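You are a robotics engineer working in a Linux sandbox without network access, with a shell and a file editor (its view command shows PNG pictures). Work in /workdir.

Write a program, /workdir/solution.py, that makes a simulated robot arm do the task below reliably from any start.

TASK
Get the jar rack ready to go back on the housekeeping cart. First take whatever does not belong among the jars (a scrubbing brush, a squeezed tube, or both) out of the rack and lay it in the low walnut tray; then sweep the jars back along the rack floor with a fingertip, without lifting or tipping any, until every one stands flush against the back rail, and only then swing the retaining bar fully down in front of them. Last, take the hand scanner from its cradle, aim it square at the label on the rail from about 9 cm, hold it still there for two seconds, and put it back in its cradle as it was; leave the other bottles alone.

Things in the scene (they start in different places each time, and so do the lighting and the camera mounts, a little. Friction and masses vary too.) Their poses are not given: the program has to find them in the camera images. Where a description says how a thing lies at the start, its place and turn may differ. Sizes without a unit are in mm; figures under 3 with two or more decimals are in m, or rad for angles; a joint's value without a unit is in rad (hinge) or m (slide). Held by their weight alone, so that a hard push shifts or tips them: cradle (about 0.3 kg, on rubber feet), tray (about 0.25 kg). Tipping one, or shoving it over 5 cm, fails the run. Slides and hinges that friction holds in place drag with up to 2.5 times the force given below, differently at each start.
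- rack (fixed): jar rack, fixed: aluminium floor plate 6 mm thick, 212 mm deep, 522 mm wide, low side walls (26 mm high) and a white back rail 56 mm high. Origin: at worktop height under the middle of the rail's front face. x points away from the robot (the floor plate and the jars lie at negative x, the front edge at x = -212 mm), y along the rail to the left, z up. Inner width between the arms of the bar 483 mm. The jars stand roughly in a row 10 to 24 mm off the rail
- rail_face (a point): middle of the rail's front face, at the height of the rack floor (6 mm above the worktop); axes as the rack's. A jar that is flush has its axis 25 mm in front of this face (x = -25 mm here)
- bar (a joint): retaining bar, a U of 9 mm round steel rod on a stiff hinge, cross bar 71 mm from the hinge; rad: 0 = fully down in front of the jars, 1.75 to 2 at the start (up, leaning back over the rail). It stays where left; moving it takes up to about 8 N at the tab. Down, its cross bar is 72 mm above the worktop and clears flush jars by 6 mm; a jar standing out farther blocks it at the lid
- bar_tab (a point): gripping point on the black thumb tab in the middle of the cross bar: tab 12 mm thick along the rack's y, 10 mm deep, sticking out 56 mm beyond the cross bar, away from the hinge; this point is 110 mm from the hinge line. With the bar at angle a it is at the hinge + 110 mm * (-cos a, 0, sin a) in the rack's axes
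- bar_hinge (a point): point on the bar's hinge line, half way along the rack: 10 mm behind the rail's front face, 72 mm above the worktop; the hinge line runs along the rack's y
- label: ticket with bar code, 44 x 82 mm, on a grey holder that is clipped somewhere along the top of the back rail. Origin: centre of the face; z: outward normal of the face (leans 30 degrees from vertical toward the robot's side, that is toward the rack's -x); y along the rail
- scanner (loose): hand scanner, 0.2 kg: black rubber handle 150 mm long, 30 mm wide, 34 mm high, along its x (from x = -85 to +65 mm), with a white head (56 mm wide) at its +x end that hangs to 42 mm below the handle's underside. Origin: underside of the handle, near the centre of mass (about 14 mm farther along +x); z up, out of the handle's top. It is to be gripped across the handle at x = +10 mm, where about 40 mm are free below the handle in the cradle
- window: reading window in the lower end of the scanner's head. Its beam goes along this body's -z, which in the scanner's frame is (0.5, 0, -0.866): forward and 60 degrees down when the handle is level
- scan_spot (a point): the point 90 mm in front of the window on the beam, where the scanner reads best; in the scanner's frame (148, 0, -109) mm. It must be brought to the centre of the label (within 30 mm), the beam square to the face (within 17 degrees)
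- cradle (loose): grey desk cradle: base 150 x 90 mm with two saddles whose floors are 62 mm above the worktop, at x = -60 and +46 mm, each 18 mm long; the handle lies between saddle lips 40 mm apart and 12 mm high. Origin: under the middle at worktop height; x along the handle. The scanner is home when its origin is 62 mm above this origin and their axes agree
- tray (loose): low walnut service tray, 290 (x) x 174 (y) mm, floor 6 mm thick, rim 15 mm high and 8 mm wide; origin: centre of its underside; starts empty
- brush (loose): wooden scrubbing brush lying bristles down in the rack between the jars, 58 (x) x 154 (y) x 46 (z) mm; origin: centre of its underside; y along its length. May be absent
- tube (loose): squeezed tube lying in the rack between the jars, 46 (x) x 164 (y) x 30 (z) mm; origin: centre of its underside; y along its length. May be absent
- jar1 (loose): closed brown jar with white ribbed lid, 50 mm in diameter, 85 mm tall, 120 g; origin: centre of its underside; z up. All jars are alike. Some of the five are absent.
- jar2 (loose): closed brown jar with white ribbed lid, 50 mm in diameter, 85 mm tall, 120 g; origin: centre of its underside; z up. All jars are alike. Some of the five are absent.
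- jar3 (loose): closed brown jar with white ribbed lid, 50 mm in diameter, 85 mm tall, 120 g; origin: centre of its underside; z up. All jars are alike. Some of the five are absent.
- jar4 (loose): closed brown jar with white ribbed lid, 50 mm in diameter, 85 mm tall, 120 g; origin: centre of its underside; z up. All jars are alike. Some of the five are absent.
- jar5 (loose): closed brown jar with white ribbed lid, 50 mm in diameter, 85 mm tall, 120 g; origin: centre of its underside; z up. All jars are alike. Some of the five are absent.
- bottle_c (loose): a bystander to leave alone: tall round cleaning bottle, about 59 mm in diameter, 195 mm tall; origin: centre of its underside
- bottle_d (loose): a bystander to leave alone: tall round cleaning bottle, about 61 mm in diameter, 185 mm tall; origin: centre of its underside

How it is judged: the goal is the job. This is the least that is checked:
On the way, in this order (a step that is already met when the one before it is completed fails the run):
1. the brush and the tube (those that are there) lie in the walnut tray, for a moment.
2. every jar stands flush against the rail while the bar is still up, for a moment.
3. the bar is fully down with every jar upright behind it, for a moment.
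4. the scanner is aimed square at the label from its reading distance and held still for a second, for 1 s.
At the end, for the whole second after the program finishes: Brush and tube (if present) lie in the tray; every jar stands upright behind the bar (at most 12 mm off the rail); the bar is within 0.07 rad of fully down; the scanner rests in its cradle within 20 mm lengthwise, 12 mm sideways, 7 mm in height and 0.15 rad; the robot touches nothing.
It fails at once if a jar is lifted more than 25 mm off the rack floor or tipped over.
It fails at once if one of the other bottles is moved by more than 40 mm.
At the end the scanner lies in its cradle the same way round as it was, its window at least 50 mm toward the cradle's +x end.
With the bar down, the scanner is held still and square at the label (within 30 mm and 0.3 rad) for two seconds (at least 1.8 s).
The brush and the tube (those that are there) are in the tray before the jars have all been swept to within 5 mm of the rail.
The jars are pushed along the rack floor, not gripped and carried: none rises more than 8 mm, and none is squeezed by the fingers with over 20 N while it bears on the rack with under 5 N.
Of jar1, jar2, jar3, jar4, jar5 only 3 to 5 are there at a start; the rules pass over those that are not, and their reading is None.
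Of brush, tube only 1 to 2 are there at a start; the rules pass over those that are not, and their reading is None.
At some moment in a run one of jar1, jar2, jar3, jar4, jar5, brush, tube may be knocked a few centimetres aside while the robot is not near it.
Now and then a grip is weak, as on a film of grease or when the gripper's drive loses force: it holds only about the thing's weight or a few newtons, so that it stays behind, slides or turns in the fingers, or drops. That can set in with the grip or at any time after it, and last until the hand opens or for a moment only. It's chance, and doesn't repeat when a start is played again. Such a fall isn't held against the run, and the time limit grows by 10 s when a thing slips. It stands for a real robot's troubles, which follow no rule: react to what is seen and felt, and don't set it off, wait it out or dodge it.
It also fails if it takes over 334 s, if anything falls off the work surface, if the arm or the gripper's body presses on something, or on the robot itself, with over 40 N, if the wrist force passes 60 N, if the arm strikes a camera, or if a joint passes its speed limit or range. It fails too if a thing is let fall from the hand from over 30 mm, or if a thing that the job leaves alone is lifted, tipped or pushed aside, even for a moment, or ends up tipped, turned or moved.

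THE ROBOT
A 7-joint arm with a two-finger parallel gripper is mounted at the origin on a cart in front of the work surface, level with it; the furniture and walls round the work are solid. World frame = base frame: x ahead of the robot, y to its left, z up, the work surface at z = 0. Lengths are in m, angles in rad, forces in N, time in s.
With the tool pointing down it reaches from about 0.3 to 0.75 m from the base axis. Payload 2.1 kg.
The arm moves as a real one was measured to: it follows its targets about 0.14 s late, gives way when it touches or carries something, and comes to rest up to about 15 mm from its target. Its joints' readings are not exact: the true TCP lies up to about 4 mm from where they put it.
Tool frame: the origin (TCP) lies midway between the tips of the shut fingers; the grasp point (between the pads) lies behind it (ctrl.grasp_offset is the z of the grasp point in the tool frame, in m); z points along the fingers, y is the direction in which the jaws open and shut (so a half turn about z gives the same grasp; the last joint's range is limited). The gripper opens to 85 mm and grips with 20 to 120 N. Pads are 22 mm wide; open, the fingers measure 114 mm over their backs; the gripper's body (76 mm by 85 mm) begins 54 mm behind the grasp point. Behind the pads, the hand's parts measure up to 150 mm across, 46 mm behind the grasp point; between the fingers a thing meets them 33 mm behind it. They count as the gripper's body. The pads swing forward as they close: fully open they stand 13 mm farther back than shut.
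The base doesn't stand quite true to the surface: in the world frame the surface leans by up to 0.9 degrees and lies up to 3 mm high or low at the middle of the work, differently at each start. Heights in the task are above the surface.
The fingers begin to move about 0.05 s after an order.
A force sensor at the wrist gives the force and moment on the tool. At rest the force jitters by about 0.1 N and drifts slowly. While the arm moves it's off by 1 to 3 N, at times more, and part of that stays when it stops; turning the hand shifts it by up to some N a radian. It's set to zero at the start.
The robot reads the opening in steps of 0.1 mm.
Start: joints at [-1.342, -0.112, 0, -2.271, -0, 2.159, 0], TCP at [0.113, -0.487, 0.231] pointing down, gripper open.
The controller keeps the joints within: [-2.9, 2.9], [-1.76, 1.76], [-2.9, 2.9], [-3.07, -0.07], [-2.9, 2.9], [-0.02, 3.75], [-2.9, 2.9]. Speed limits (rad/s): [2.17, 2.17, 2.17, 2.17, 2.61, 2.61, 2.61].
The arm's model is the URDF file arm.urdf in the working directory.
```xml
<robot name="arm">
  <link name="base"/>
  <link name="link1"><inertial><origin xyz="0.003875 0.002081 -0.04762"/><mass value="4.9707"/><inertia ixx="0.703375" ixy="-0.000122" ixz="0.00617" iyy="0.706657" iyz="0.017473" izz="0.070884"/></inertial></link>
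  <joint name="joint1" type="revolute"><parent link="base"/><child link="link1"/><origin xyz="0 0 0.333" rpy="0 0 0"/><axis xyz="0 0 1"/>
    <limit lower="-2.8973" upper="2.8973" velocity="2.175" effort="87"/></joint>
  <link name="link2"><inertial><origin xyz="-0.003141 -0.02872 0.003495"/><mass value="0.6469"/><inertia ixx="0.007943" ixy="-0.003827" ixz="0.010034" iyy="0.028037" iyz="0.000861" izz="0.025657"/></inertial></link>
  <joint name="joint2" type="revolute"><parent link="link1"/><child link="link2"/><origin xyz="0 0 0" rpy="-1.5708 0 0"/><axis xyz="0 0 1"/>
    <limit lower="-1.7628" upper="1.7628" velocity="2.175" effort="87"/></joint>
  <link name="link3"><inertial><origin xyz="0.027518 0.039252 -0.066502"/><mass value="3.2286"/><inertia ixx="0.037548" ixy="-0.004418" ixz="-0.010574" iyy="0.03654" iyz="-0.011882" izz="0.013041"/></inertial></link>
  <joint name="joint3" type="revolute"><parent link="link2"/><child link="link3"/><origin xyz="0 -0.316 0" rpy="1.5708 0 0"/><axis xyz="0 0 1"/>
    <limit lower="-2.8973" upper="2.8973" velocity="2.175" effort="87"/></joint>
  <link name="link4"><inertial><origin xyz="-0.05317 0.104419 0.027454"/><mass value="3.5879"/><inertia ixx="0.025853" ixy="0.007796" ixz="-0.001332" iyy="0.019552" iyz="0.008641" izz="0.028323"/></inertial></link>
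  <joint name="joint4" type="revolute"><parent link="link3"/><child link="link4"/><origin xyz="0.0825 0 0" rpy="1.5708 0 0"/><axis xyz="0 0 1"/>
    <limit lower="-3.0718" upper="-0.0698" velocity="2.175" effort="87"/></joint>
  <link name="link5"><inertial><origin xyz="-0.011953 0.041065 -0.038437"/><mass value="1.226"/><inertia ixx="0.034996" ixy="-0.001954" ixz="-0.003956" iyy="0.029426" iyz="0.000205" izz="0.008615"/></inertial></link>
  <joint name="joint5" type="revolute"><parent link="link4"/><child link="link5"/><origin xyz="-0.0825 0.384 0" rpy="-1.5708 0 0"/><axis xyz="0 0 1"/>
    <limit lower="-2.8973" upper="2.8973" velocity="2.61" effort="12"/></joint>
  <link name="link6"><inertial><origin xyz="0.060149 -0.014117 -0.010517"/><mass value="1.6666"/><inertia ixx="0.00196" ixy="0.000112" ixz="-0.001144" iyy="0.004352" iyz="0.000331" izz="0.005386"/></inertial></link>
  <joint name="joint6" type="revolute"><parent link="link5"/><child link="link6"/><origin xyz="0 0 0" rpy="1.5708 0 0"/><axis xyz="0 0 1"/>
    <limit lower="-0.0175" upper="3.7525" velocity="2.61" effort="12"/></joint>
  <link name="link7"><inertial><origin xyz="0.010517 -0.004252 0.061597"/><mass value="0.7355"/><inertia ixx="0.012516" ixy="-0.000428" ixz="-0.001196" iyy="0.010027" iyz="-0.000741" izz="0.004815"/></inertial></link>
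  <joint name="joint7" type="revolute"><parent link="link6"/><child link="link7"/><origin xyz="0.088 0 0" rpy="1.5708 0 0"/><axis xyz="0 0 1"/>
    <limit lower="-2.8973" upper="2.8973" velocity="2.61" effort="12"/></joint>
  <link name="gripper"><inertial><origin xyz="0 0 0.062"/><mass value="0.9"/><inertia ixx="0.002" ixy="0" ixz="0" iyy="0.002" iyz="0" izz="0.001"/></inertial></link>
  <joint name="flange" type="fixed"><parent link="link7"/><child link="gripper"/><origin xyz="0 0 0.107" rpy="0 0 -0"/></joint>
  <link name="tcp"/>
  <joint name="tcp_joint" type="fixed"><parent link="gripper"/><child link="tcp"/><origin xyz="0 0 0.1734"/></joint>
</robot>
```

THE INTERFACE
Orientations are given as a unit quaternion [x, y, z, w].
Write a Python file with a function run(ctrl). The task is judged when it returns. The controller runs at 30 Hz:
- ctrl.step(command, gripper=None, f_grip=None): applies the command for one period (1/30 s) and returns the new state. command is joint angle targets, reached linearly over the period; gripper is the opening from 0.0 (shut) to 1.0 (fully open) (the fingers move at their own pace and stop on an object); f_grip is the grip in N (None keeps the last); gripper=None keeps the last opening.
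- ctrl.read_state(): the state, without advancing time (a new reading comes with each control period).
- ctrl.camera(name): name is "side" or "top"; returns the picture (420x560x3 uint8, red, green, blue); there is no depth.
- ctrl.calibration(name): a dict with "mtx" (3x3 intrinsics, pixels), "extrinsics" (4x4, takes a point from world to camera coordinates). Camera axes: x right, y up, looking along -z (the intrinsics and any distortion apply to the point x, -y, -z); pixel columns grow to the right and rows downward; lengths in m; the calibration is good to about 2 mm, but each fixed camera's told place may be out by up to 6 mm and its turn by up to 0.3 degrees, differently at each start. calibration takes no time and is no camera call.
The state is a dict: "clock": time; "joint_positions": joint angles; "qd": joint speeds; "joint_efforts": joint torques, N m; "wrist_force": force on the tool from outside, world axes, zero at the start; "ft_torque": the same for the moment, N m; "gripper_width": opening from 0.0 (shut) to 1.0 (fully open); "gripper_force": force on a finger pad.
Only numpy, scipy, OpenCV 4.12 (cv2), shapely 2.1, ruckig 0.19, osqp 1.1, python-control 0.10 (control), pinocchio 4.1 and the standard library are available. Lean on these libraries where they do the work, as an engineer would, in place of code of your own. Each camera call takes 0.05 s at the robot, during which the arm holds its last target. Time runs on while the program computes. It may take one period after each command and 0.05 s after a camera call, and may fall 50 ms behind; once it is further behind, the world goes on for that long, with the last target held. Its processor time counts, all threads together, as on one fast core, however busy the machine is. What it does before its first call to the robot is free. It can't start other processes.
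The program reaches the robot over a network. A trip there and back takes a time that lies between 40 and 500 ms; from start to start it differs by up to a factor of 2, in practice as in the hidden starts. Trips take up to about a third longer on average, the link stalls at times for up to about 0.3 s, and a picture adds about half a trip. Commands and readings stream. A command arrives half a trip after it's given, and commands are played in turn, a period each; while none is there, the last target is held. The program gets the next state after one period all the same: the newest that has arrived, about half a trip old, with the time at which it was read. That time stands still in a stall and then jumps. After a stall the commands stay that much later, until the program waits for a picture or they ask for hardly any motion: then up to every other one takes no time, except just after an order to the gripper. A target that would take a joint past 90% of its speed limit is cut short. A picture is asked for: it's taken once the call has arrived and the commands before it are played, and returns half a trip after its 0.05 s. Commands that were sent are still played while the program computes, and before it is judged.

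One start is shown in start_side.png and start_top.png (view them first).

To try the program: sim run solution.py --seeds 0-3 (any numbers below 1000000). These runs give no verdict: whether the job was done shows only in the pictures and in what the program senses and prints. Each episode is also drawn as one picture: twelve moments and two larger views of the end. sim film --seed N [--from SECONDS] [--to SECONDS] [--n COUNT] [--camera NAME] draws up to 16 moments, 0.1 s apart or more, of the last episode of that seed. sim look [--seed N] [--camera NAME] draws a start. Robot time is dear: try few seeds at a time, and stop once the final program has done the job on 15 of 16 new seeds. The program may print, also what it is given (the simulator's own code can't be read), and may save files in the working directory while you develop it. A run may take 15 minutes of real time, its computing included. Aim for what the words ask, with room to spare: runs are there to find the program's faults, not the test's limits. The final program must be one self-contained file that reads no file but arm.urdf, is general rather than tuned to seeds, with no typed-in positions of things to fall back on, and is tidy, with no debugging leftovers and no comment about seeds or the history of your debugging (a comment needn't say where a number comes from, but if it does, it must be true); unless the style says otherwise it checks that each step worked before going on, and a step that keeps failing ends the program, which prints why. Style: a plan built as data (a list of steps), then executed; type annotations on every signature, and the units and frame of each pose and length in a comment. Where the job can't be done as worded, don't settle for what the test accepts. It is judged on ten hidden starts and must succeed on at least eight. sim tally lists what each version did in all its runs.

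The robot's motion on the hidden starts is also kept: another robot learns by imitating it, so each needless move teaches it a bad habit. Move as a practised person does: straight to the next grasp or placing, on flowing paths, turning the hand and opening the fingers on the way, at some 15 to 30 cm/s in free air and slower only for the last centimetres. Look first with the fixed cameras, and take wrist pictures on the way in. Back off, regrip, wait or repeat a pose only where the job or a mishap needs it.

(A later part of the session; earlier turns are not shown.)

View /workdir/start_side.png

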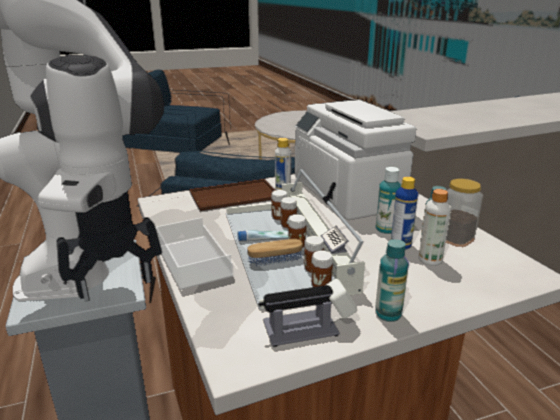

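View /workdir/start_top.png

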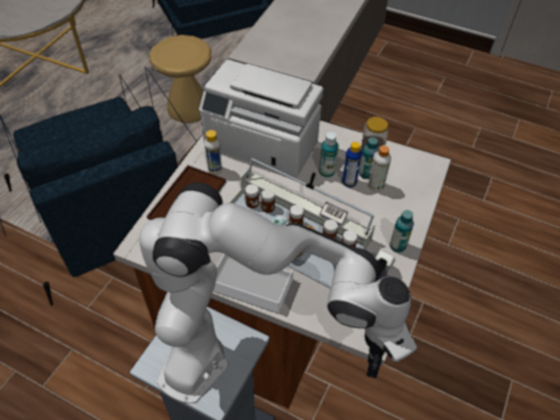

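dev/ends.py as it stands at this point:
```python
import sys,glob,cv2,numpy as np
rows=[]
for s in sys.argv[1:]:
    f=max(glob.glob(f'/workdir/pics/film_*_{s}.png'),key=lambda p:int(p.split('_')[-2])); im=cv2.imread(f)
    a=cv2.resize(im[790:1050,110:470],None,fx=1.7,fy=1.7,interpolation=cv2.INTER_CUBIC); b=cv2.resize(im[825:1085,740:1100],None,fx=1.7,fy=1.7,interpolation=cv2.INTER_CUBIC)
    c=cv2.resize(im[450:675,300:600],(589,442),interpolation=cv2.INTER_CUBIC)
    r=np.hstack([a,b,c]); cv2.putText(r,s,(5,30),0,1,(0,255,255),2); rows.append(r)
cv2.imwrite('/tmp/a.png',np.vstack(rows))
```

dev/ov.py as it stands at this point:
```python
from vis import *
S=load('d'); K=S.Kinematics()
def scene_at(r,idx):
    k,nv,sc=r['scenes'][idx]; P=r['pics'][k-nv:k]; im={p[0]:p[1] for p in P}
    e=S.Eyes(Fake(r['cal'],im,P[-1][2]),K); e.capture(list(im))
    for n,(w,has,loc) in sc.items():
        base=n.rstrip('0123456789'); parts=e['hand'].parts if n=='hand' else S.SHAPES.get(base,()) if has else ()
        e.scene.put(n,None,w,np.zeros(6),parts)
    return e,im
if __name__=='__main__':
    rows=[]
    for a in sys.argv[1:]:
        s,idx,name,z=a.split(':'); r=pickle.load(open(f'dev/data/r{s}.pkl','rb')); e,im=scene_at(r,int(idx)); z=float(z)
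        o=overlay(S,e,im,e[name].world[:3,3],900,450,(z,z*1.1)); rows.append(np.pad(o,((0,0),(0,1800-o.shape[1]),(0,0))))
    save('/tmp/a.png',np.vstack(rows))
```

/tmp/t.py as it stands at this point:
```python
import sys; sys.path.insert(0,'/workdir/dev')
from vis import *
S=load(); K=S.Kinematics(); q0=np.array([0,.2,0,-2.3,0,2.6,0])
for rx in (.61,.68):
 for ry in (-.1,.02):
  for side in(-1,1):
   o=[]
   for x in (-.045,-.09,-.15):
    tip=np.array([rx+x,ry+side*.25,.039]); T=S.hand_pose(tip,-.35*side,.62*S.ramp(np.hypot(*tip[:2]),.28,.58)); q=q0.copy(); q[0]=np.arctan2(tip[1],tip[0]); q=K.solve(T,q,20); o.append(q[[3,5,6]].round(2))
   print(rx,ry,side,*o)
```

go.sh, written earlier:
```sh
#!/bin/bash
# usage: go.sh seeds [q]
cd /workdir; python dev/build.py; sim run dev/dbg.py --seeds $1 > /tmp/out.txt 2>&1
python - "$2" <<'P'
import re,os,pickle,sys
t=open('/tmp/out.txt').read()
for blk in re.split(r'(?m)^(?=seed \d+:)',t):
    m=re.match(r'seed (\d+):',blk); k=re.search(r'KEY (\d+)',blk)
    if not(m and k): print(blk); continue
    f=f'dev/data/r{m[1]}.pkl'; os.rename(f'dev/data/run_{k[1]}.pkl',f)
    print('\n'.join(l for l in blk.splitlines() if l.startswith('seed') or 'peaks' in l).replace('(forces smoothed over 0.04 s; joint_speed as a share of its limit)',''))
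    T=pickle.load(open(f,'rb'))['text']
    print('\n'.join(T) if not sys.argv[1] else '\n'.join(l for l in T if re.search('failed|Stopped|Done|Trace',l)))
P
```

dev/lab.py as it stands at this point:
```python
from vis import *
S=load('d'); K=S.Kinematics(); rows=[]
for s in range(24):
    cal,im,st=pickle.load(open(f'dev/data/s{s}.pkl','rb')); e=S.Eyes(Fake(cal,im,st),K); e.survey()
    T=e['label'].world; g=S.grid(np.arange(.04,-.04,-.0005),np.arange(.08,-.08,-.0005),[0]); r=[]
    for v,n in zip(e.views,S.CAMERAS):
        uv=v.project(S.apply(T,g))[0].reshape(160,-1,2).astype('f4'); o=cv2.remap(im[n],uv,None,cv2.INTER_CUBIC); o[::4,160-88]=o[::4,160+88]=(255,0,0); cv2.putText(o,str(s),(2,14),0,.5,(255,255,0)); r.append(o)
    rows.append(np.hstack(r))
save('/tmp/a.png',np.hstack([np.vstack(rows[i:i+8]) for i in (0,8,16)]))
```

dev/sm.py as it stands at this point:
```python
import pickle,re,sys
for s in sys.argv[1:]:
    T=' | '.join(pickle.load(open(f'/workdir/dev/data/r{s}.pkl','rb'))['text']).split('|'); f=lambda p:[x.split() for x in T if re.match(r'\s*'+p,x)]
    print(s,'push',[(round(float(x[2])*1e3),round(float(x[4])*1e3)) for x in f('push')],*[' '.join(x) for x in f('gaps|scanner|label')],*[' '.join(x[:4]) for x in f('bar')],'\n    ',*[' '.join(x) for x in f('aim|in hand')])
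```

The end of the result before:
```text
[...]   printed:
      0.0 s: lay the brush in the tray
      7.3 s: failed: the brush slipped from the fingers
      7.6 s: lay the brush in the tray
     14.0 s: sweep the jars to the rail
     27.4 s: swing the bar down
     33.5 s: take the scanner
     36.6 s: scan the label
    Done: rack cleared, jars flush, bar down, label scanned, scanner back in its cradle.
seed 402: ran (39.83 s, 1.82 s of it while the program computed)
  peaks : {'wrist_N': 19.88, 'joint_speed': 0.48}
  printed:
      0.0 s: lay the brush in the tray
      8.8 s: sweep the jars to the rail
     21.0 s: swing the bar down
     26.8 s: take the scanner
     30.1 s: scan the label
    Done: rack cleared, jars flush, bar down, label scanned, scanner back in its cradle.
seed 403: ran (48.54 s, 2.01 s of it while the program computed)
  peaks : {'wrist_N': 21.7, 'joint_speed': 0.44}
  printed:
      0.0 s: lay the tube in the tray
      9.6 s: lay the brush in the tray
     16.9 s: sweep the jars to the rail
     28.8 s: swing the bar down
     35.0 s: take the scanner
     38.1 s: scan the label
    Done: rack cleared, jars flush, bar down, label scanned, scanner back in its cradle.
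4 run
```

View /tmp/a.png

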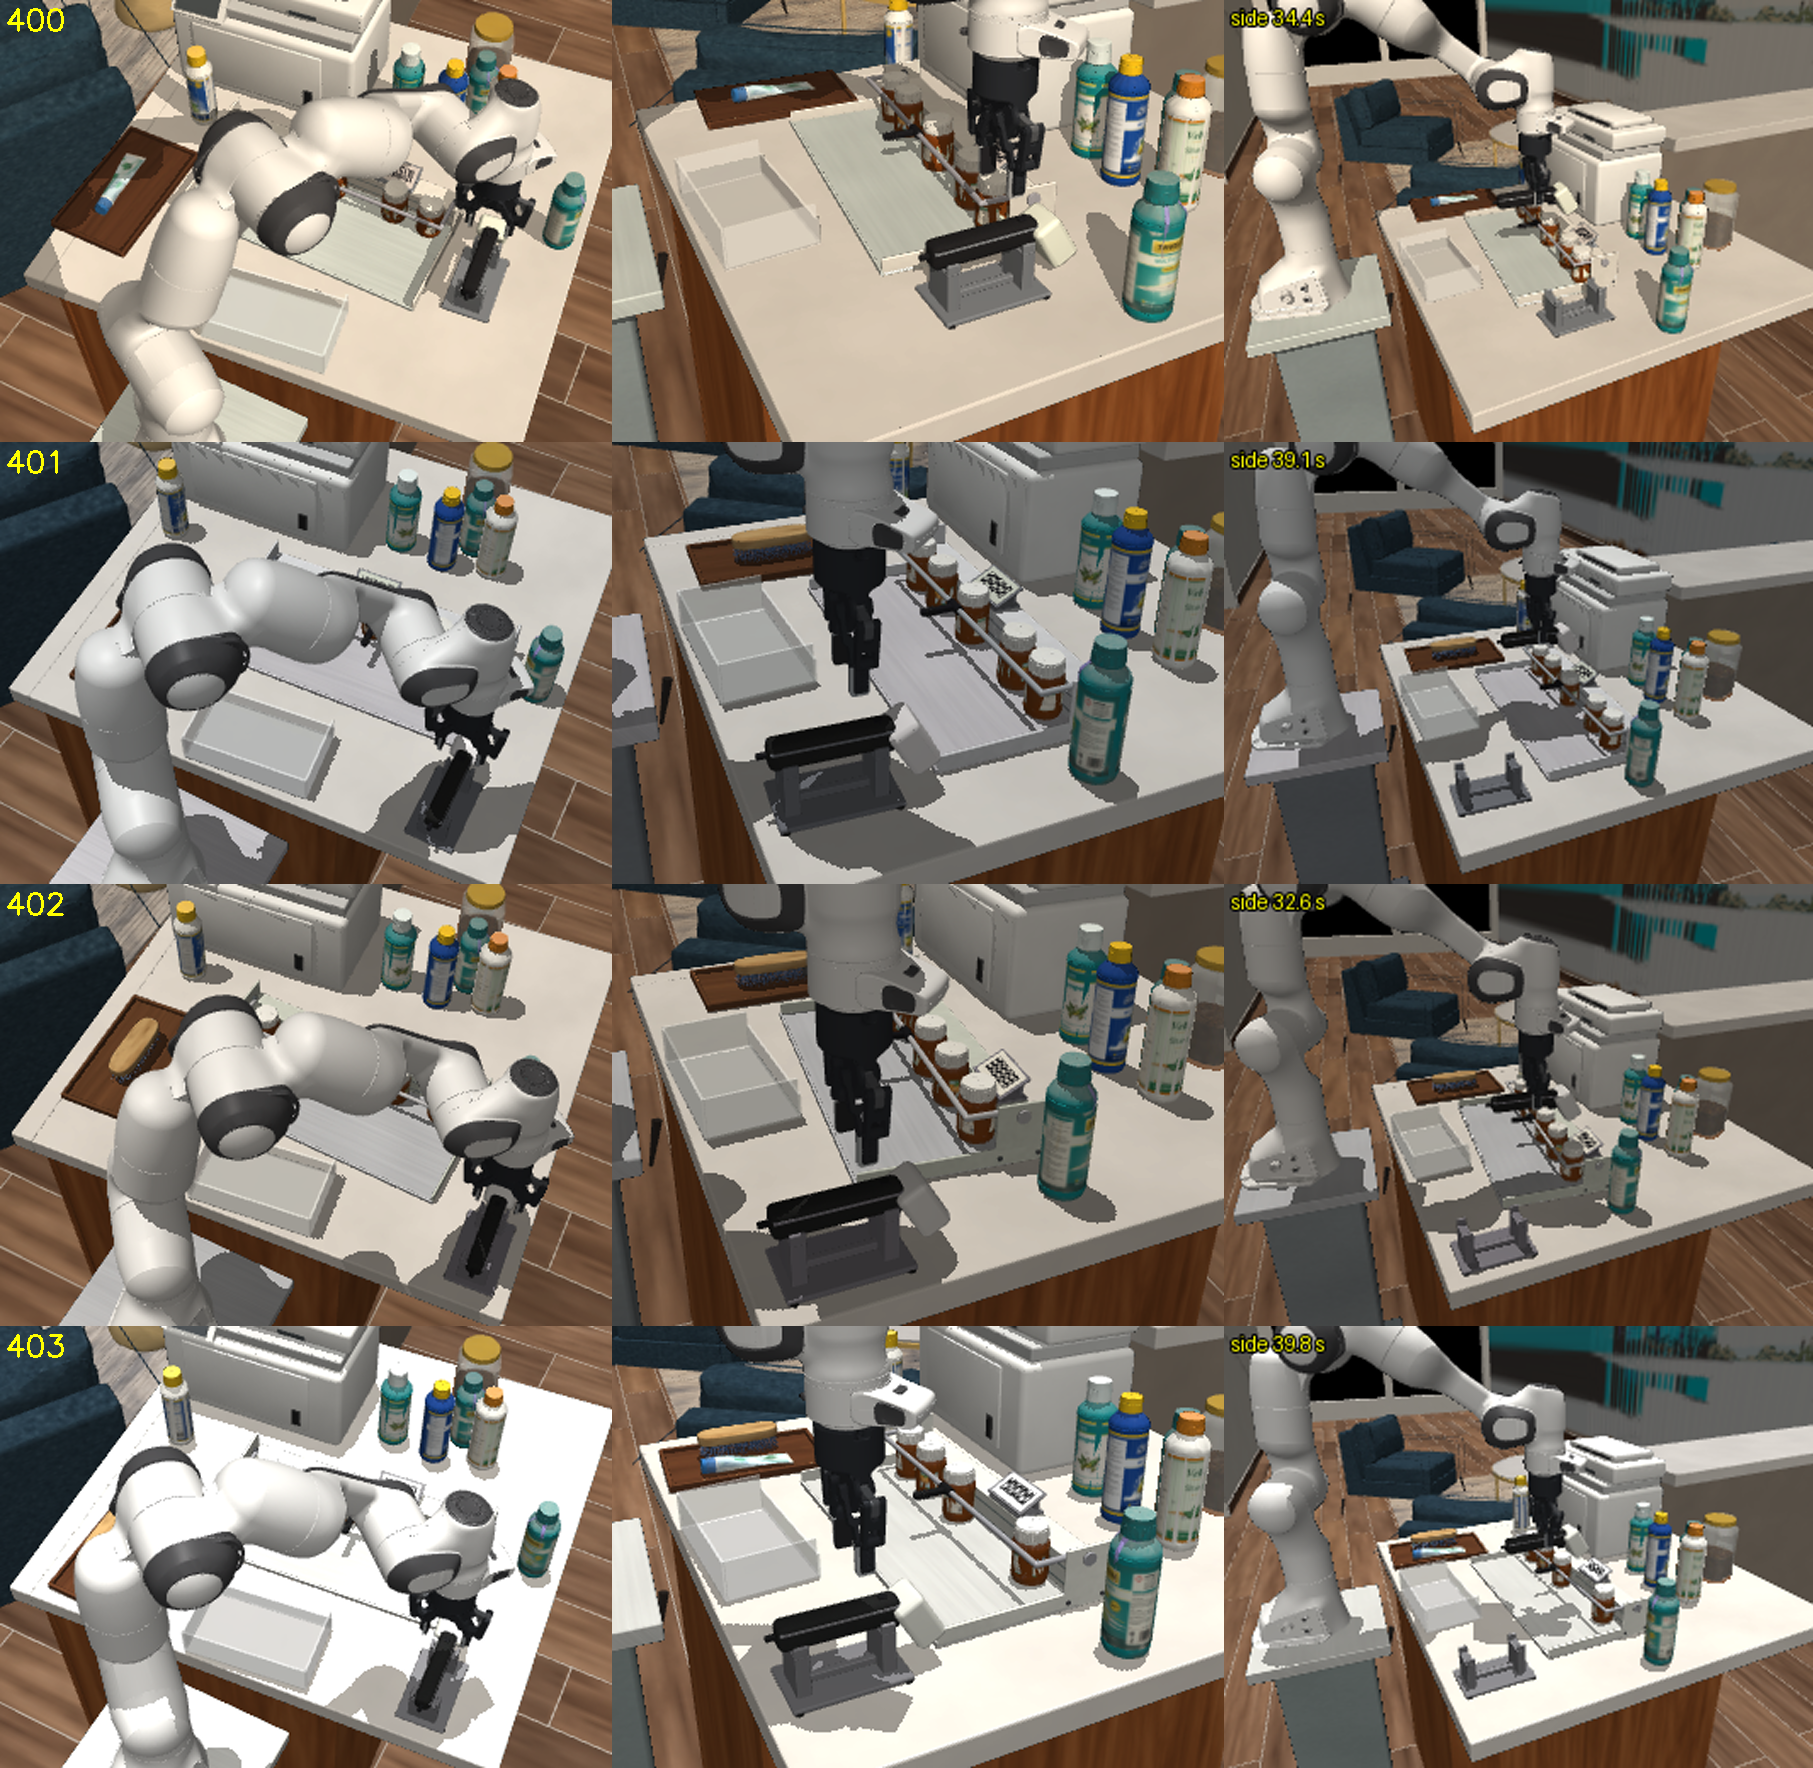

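```bash
cd /workdir; sim run solution.py --seeds 404-407 | sed 's/(forces.*limit)//' | grep -v ' s: \(find\|look the\|put the\)\|drawn'; python dev/ends.py 404 405 406 407
```

View /tmp/a.png

```text
seed 404: ran (38.94 s, 1.77 s of it while the program computed)
  peaks : {'wrist_N': 19.37, 'joint_speed': 0.46}
  printed:
      0.0 s: lay the tube in the tray
      9.1 s: sweep the jars to the rail
     18.9 s: swing the bar down
     24.5 s: take the scanner
     27.8 s: scan the label
    Done: rack cleared, jars flush, bar down, label scanned, scanner back in its cradle.
seed 405: ran (37.06 s, 1.7 s of it while the program computed)
  peaks : {'wrist_N': 18.44, 'joint_speed': 0.45}
  printed:
      0.0 s: lay the tube in the tray
      9.3 s: sweep the jars to the rail
     17.6 s: swing the bar down
     23.1 s: take the scanner
     26.2 s: scan the label
    Done: rack cleared, jars flush, bar down, label scanned, scanner back in its cradle.
seed 406: ran (49.23 s, 2.01 s of it while the program computed)
  peaks : {'wrist_N': 21.37, 'joint_speed': 0.46}
  printed:
      0.0 s: lay the brush in the tray
      9.2 s: sweep the jars to the rail
     19.6 s: swing the bar down
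     25.6 s: take the scanner
     29.3 s: failed: the fingers are not across the handle's width
     30.2 s: take the scanner
     32.4 s: scan the label
     39.6 s: failed: the scanner did not go down between the saddles' lips
     41.9 s: failed: the scanner did not go down between the saddles' lips
     44.4 s: failed: the scanner did not go down between the saddles' lips
     46.9 s: failed: the scanner did not go down between the saddles' lips
    Stopped: could not put the scanner back: the scanner did not go down between the saddles' lips.
seed 407: ran (49.16 s, 2.09 s of it while the program computed)
  peaks : {'wrist_N': 18.34, 'joint_speed': 0.48}
  printed:
      0.0 s: lay the tube in the tray
      9.6 s: lay the brush in the tray
     17.5 s: sweep the jars to the rail
     29.7 s: swing the bar down
     35.6 s: take the scanner
     39.0 s: scan the label
    Done: rack cleared, jars flush, bar down, label scanned, scanner back in its cradle.
4 run
```

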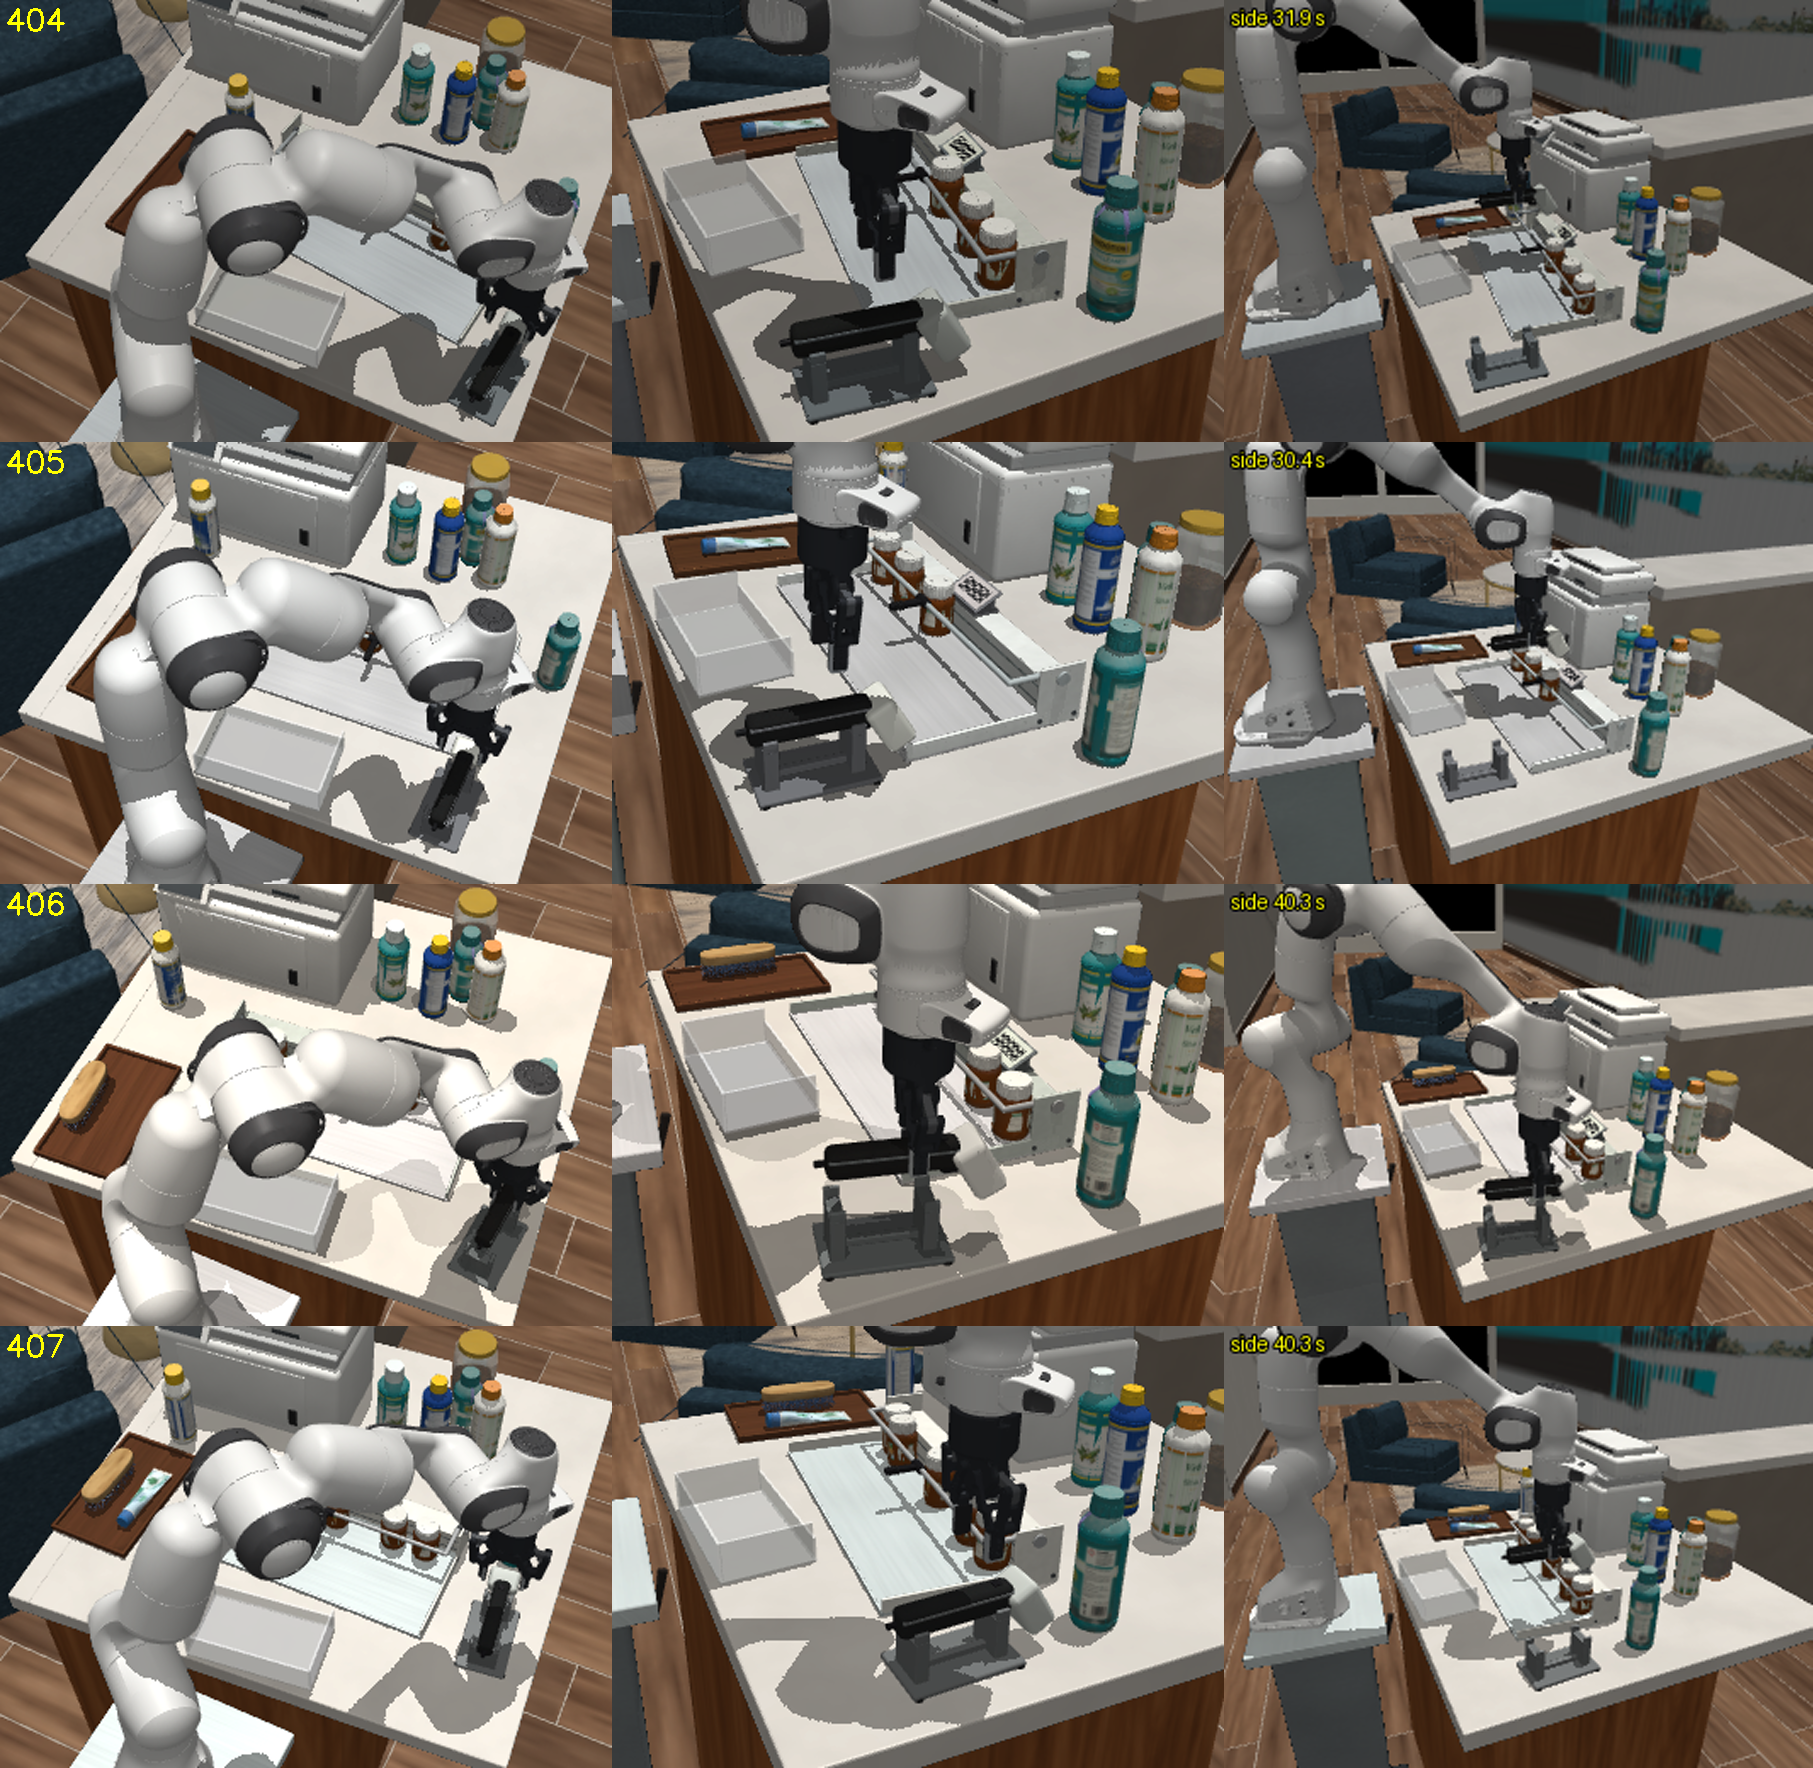

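```bash
cd /workdir; sim film --seed 406 --from 27.6 --to 33.6 --n 16 --camera side; dev/go.sh 406 | cut -c1-900 | sed -n '1,8p;13,40p'
```

View /workdir/pics/part_8_406.png

```text
picture: /workdir/pics/part_8_406.png

seed 406: ran (49.2 s, 2.12 s of it while the program computed)
  peaks : {'wrist_N': 22.04, 'joint_speed': 0.46}
seed 406 drawn, picture: /workdir/pics/film_109_406.png
  0.0 s: find everything
        rack 0.656 0.643 | brush 0.755 | jar 0.626 | jar 0.642 | jar 0.547 | jar 0.229 | jar 0.222 | jar 0.278 | tube 0.193 | tray 0.326 | scanner 0.685
  0.0 s: lay the brush in the tray
        laid [ 0.0014  0.0019 -0.0013] [-1.1681 -1.3217  6.3555] 0.052 | check brush 0.504 0.000 | jar 0.765 | jar 0.748 | jar 0.669 | jar 0.215 | label 0.831 -0.106
 25.7 s: take the scanner
 29.3 s: failed: the fingers are not across the handle's width
        check brush 0.042 1.020 | check jar0 0.196 0.194 | check jar1 0.526 0.000 | check jar2 0.470 0.000 | scanner 0.654 0.805
 30.2 s: take the scanner
 32.4 s: scan the label
        in hand 0.653 0.653 [-0.0166  0.      0.0036] [0.     0.0001 0.    ] | aim [-0.0028 -0.0021  0.0002] [-0.0019  0.0008  0.0001] | in hand 0.669 0.669 [-0.017   0.      0.0031] [ 0.     -0.0019  0.    ] | aim [-0.0019 -0.0011  0.0016] [-0.0022 -0.0018  0.0021]
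 36.8 s: put the scanner back
        laid [ 0.0012 -0.0012 -0.0116] [-2.1732  5.129  12.9442] 0.029
 39.7 s: failed: the scanner did not go down between the saddles' lips
        in hand 0.595 0.612 [-0.0173  0.      0.0046] [ 0.     -0.0005  0.    ]
 40.4 s: put the scanner back
        laid [ 0.0004 -0.0005 -0.0096] [-2.8949  4.497  13.5779] 0.029
 42.0 s: failed: the scanner did not go down between the saddles' lips
        in hand 0.616 0.616 [-0.0174 -0.      0.0053] [0.     0.0065 0.    ]
 42.7 s: put the scanner back
        laid [ 0.0012  0.0001 -0.0091] [-3.261   3.3694 13.5636] 0.029
 44.3 s: failed: the scanner did not go down between the saddles' lips
        in hand 0.620 0.620 [-0.0173 -0.      0.0055] [0.     0.0014 0.    ]
 45.0 s: put the scanner back
        laid [ 0.0006  0.0017 -0.0076] [-3.375   3.9079 13.2508] 0.029
 46.8 s: failed: the scanner did not go down between the saddles' lips
        in hand 0.622 0.622 [-0.0176 -0.      0.0056] [ 0.     -0.0005  0.    ]
Stopped: could not put the scanner back: the scanner did not go down between the saddles' lips.
end
```

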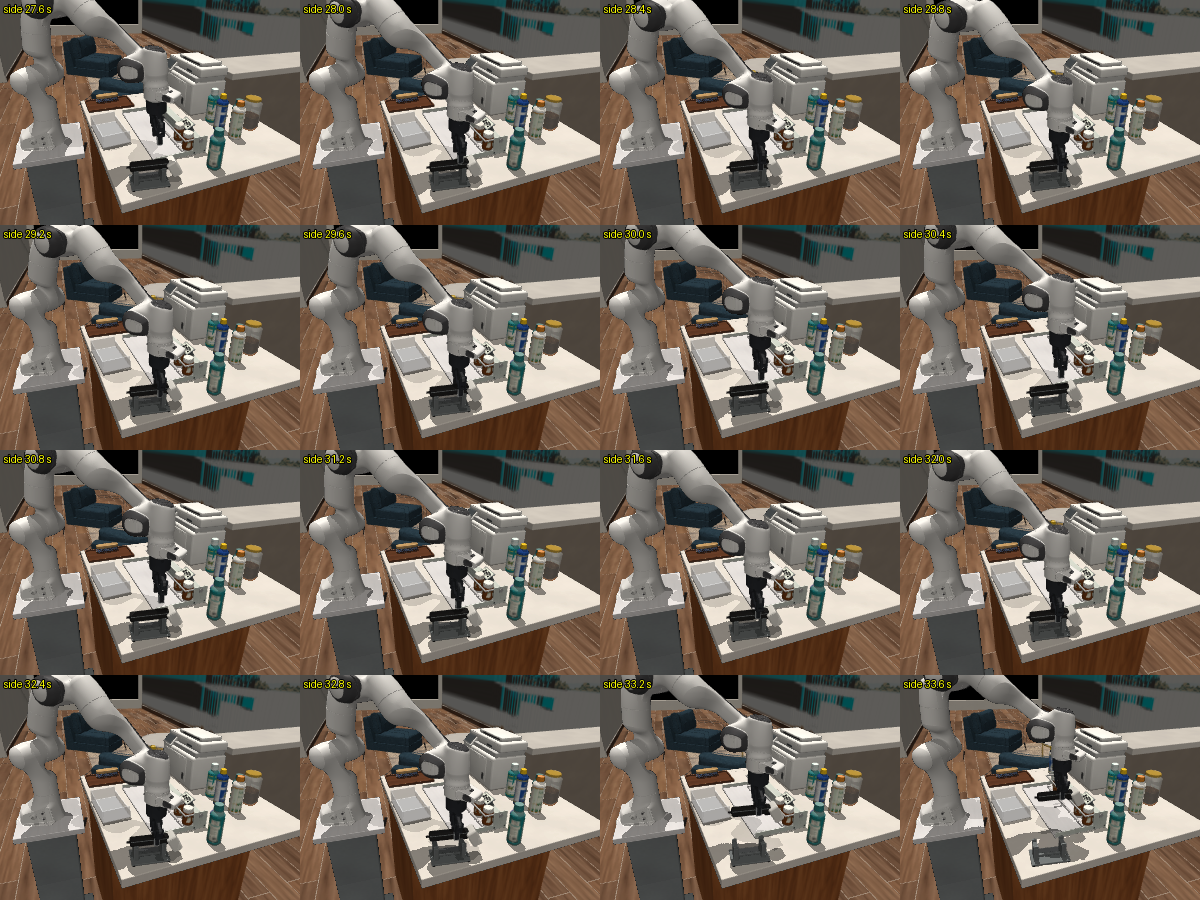

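```bash
cd /workdir/dev; python - <<'E'
import pickle,numpy as np,pinocchio as pin
r=pickle.load(open('data/r406.pkl','rb')); P=r['pics'][:2]; pickle.dump((r['cal'],{p[0]:p[1] for p in P},P[-1][2]),open('data/s406.pkl','wb'))
for i,s in enumerate(r['scenes']):
    if 'cradle' in s[2]: w=s[2]['cradle'][0]; print(i,s[0],w[:3,3].round(4),pin.rpy.matrixToRpy(w[:3,:3]).round(3),s[2]['scanner'][2][:3,3].round(4))
E
python ov.py 406:1:cradle:7 406:2:cradle:7 406:-1:cradle:7
```

View /tmp/a.png

```text
1 2 [ 0.3914 -0.4245 -0.0019] [ 0.004  0.006 -0.123] [-0.      0.0003  0.062 ]
2 4 [ 0.3913 -0.4233 -0.0029] [ 0.006  0.01  -0.11 ] [-0.0004  0.0007  0.062 ]
3 5 [ 0.3904 -0.4235 -0.0031] [ 0.005  0.011 -0.11 ] [-0.0004  0.0006  0.062 ]
4 6 [ 0.3903 -0.4237 -0.0032] [ 0.005  0.011 -0.11 ] [-0.0004  0.0006  0.062 ]
5 8 [ 0.3899 -0.4242 -0.0032] [ 0.005  0.011 -0.11 ] [-0.0004  0.0006  0.062 ]
6 10 [ 0.3895 -0.424  -0.0033] [ 0.005  0.012 -0.11 ] [-0.0004  0.0006  0.062 ]
7 10 [ 0.3893 -0.4238 -0.0034] [ 0.006  0.012 -0.112] [-0.0086  0.001   0.0627]
8 12 [ 0.3905 -0.4241 -0.0033] [ 0.006  0.013 -0.106] [-0.0166  0.      0.0036]
9 14 [ 0.3908 -0.4243 -0.0032] [ 0.006  0.012 -0.102] [-0.017   0.      0.0031]
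10 16 [ 0.3905 -0.4235 -0.0032] [ 0.005  0.013 -0.102] [-0.0173  0.      0.0046]
11 18 [ 0.3901 -0.4236 -0.0033] [ 0.005  0.013 -0.102] [-0.0174 -0.      0.0053]
12 20 [ 0.3899 -0.4235 -0.0033] [ 0.005  0.013 -0.102] [-0.0173 -0.      0.0055]
13 22 [ 0.391  -0.4238 -0.0035] [ 0.006  0.013 -0.104] [-0.0176 -0.      0.0056]
```

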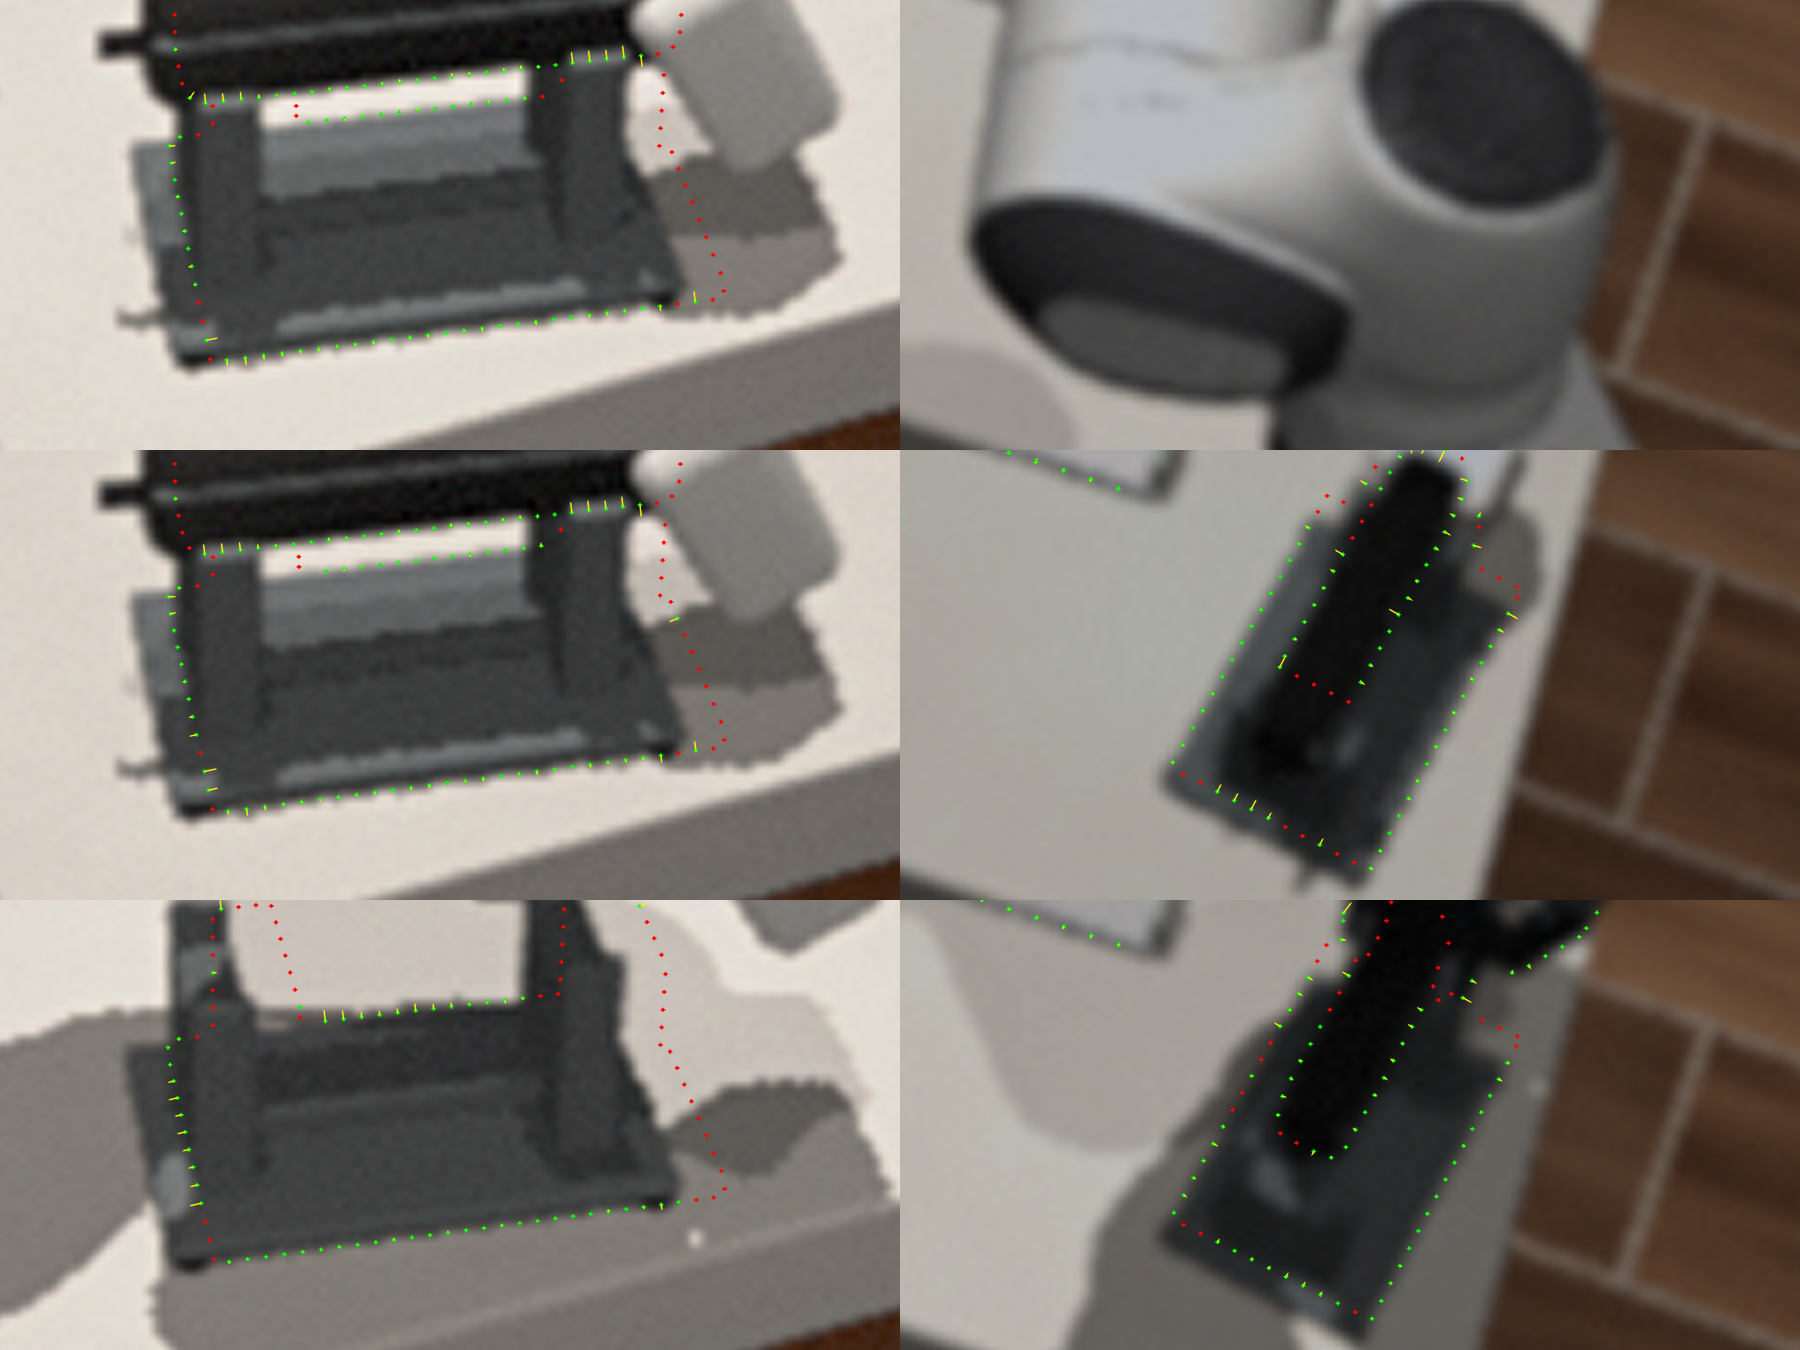

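```bash
cd /workdir; cat > /tmp/t.py <<'E'
import sys; sys.path.insert(0,'/workdir/dev')
from ov import *
def prof(e,views,body,reach):
    c=e[body]; p=c.local[:3,3].copy(); T=S.shifted(c.local,-p); xs=S.span(.026,.002); ys=S.span(.004,.002)
    sc=e.scene.scores(views,c,p+S.grid(xs,ys,[0])@T[:3,:3].T,[T],reach)[0].reshape(len(xs),-1).max(1); b=sc.argmax()
    return f'{xs[b]*1e3:4.0f} {sc[b]:.2f}/{sc[np.abs(xs-xs[b])>.007].max():.2f}'
for s in [406,*range(24),110,202,205,*range(300,328)]:
    cal,im,st=pickle.load(open(f'dev/data/s{s}.pkl','rb')); e=S.Eyes(Fake(cal,im,st),K); e.survey()
    print(s,prof(e,e.views[:1],'cradle',1.3),'|',prof(e,e.views[:1],'cradle',2),'| scanner',prof(e,e.views[:1],'scanner',1.3))
for s,ids in ((406,(2,7,8,-1)),(202,(3,-3,-1)),(205,(3,-3,-1)),(110,(3,-3,-1)),(9,(6,-3,-1)),(4,(-3,-1)),(6,(3,-3,-1))):
    r=pickle.load(open(f'dev/data/r{s}.pkl','rb'))
    print(s,*[prof(e:=scene_at(r,i)[0],e.views,'cradle',1.3) if not setattr((e:=scene_at(r,i)[0])['cradle'],'x',0) and 0 else (lambda e:(setattr(e['cradle'],'parent',S.Body(0)),prof(e,e.views,'cradle',1.3))[1])(scene_at(r,i)[0]) for i in ids],sep=' | ')
E
python /tmp/t.py
```

```text
406  -12 0.50/0.32 |  -14 0.53/0.44 | scanner   -8 0.86/0.71
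0    0 0.53/0.30 |    2 0.54/0.48 | scanner    2 0.85/0.69
1   -2 0.43/0.35 |   -2 0.50/0.42 | scanner    2 0.88/0.73
2   -2 0.56/0.29 |   -2 0.60/0.44 | scanner    0 0.89/0.73
3    2 0.44/0.34 |   -4 0.49/0.44 | scanner   -2 0.80/0.68
4   -2 0.62/0.38 |   -2 0.64/0.47 | scanner    2 0.74/0.60
5    0 0.57/0.39 |   -4 0.65/0.49 | scanner    2 0.81/0.65
6   -2 0.46/0.33 |    0 0.54/0.41 | scanner    0 0.88/0.72
7   -4 0.57/0.44 |   -4 0.61/0.48 | scanner   -2 0.78/0.61
8    0 0.49/0.33 |    0 0.51/0.39 | scanner    0 0.67/0.55
9    0 0.51/0.30 |    2 0.55/0.46 | scanner    0 0.63/0.53
10    2 0.42/0.29 |    2 0.47/0.38 | scanner   -2 0.58/0.49
11    0 0.44/0.27 |    0 0.49/0.32 | scanner    0 0.58/0.46
12    0 0.55/0.33 |   -4 0.58/0.48 | scanner   -2 0.90/0.72
13   -4 0.64/0.38 |   -4 0.66/0.47 | scanner    2 0.92/0.76
14   -2 0.50/0.33 |    0 0.53/0.37 | scanner    0 0.94/0.76
15   -4 0.60/0.44 |   -4 0.64/0.51 | scanner    2 0.88/0.75
16   -2 0.57/0.32 |    2 0.57/0.49 | scanner    2 0.88/0.70
17    0 0.51/0.33 |    2 0.54/0.45 | scanner    0 0.91/0.75
18    2 0.54/0.39 |    2 0.57/0.52 | scanner    0 0.84/0.69
19    2 0.57/0.33 |    2 0.59/0.44 | scanner    0 0.79/0.67
20  -18 0.36/0.36 |   -4 0.44/0.40 | scanner    2 0.89/0.73
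21    0 0.55/0.36 |    0 0.57/0.42 | scanner    0 0.89/0.73
22   -2 0.55/0.37 |   -2 0.56/0.47 | scanner    0 0.62/0.50
23   -2 0.58/0.32 |   -2 0.61/0.42 | scanner   -2 0.91/0.73
110   -2 0.53/0.33 |   -2 0.59/0.38 | scanner    2 0.92/0.74
202    0 0.45/0.32 |    0 0.48/0.38 | scanner   -2 0.94/0.77
205    0 0.55/0.30 |    0 0.56/0.34 | scanner   -2 0.89/0.78
300   -2 0.53/0.37 |   -4 0.59/0.45 | scanner    0 0.88/0.72
301    0 0.51/0.26 |    2 0.54/0.51 | scanner    0 0.90/0.72
302   -2 0.54/0.33 |   -2 0.59/0.38 | scanner   -2 0.91/0.77
303    2 0.50/0.39 |    2 0.52/0.42 | scanner   -2 0.82/0.68
304   -2 0.49/0.32 |   -2 0.53/0.37 | scanner    0 0.79/0.64
305    0 0.51/0.36 |    2 0.54/0.39 | scanner    0 0.86/0.69
306   -2 0.51/0.33 |   -2 0.56/0.37 | scanner    2 0.69/0.53
307    0 0.41/0.36 |    0 0.49/0.42 | scanner    0 0.76/0.64
308   -2 0.58/0.35 |   -2 0.61/0.44 | scanner   -2 0.85/0.70
309    0 0.51/0.39 |    0 0.54/0.45 | scanner    0 0.86/0.69
310   -2 0.45/0.39 |   -2 0.49/0.44 | scanner    2 0.57/0.46
311   -2 0.36/0.33 |   -4 0.43/0.39 | scanner   -2 0.60/0.46
312    0 0.60/0.36 |    0 0.61/0.46 | scanner    2 0.90/0.69
313   -2 0.52/0.31 |   -4 0.55/0.43 | scanner   -2 0.92/0.75
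314    0 0.48/0.33 |    0 0.49/0.36 | scanner    2 0.84/0.70
315    2 0.49/0.30 |    2 0.51/0.39 | scanner   -2 0.86/0.73
316   -2 0.58/0.41 |    0 0.61/0.44 | scanner    0 0.85/0.72
317   -2 0.60/0.36 |    0 0.61/0.34 | scanner   -2 0.89/0.71
318   -2 0.51/0.34 |   -2 0.56/0.40 | scanner    0 0.89/0.72
319    0 0.58/0.34 |    2 0.59/0.55 | scanner    0 0.76/0.64
320    0 0.47/0.31 |   -4 0.53/0.42 | scanner    0 0.76/0.60
321    0 0.54/0.35 |   -4 0.56/0.51 | scanner    0 0.83/0.69
322   -2 0.53/0.34 |   -4 0.57/0.43 | scanner    2 0.92/0.75
323   -2 0.52/0.30 |   -4 0.56/0.41 | scanner    0 0.64/0.51
324   -4 0.59/0.48 |   -4 0.61/0.51 | scanner    2 0.83/0.68
325   -2 0.53/0.31 |   -4 0.59/0.46 | scanner    2 0.62/0.50
326   -4 0.55/0.44 |   -4 0.58/0.50 | scanner    0 0.95/0.74
327   -2 0.55/0.37 |   -2 0.58/0.41 | scanner    0 0.91/0.76
406 |  -12 0.51/0.39 |  -12 0.51/0.37 |  -12 0.98/0.43 |  -14 0.83/0.32
202 |    0 0.49/0.39 |   -2 1.01/0.50 |    2 0.43/0.36
205 |    0 0.55/0.32 |    0 0.93/0.30 |    2 0.51/0.34
110 |   -2 0.57/0.37 |    0 0.69/0.36 |   -4 0.51/0.36
9 |   -2 0.51/0.40 |    0 0.96/0.41 |    0 0.48/0.36
4 |   -2 0.98/0.57 |    0 0.56/0.35
6 |   -2 0.46/0.40 |   -2 1.00/0.50 |   -2 0.46/0.35
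```

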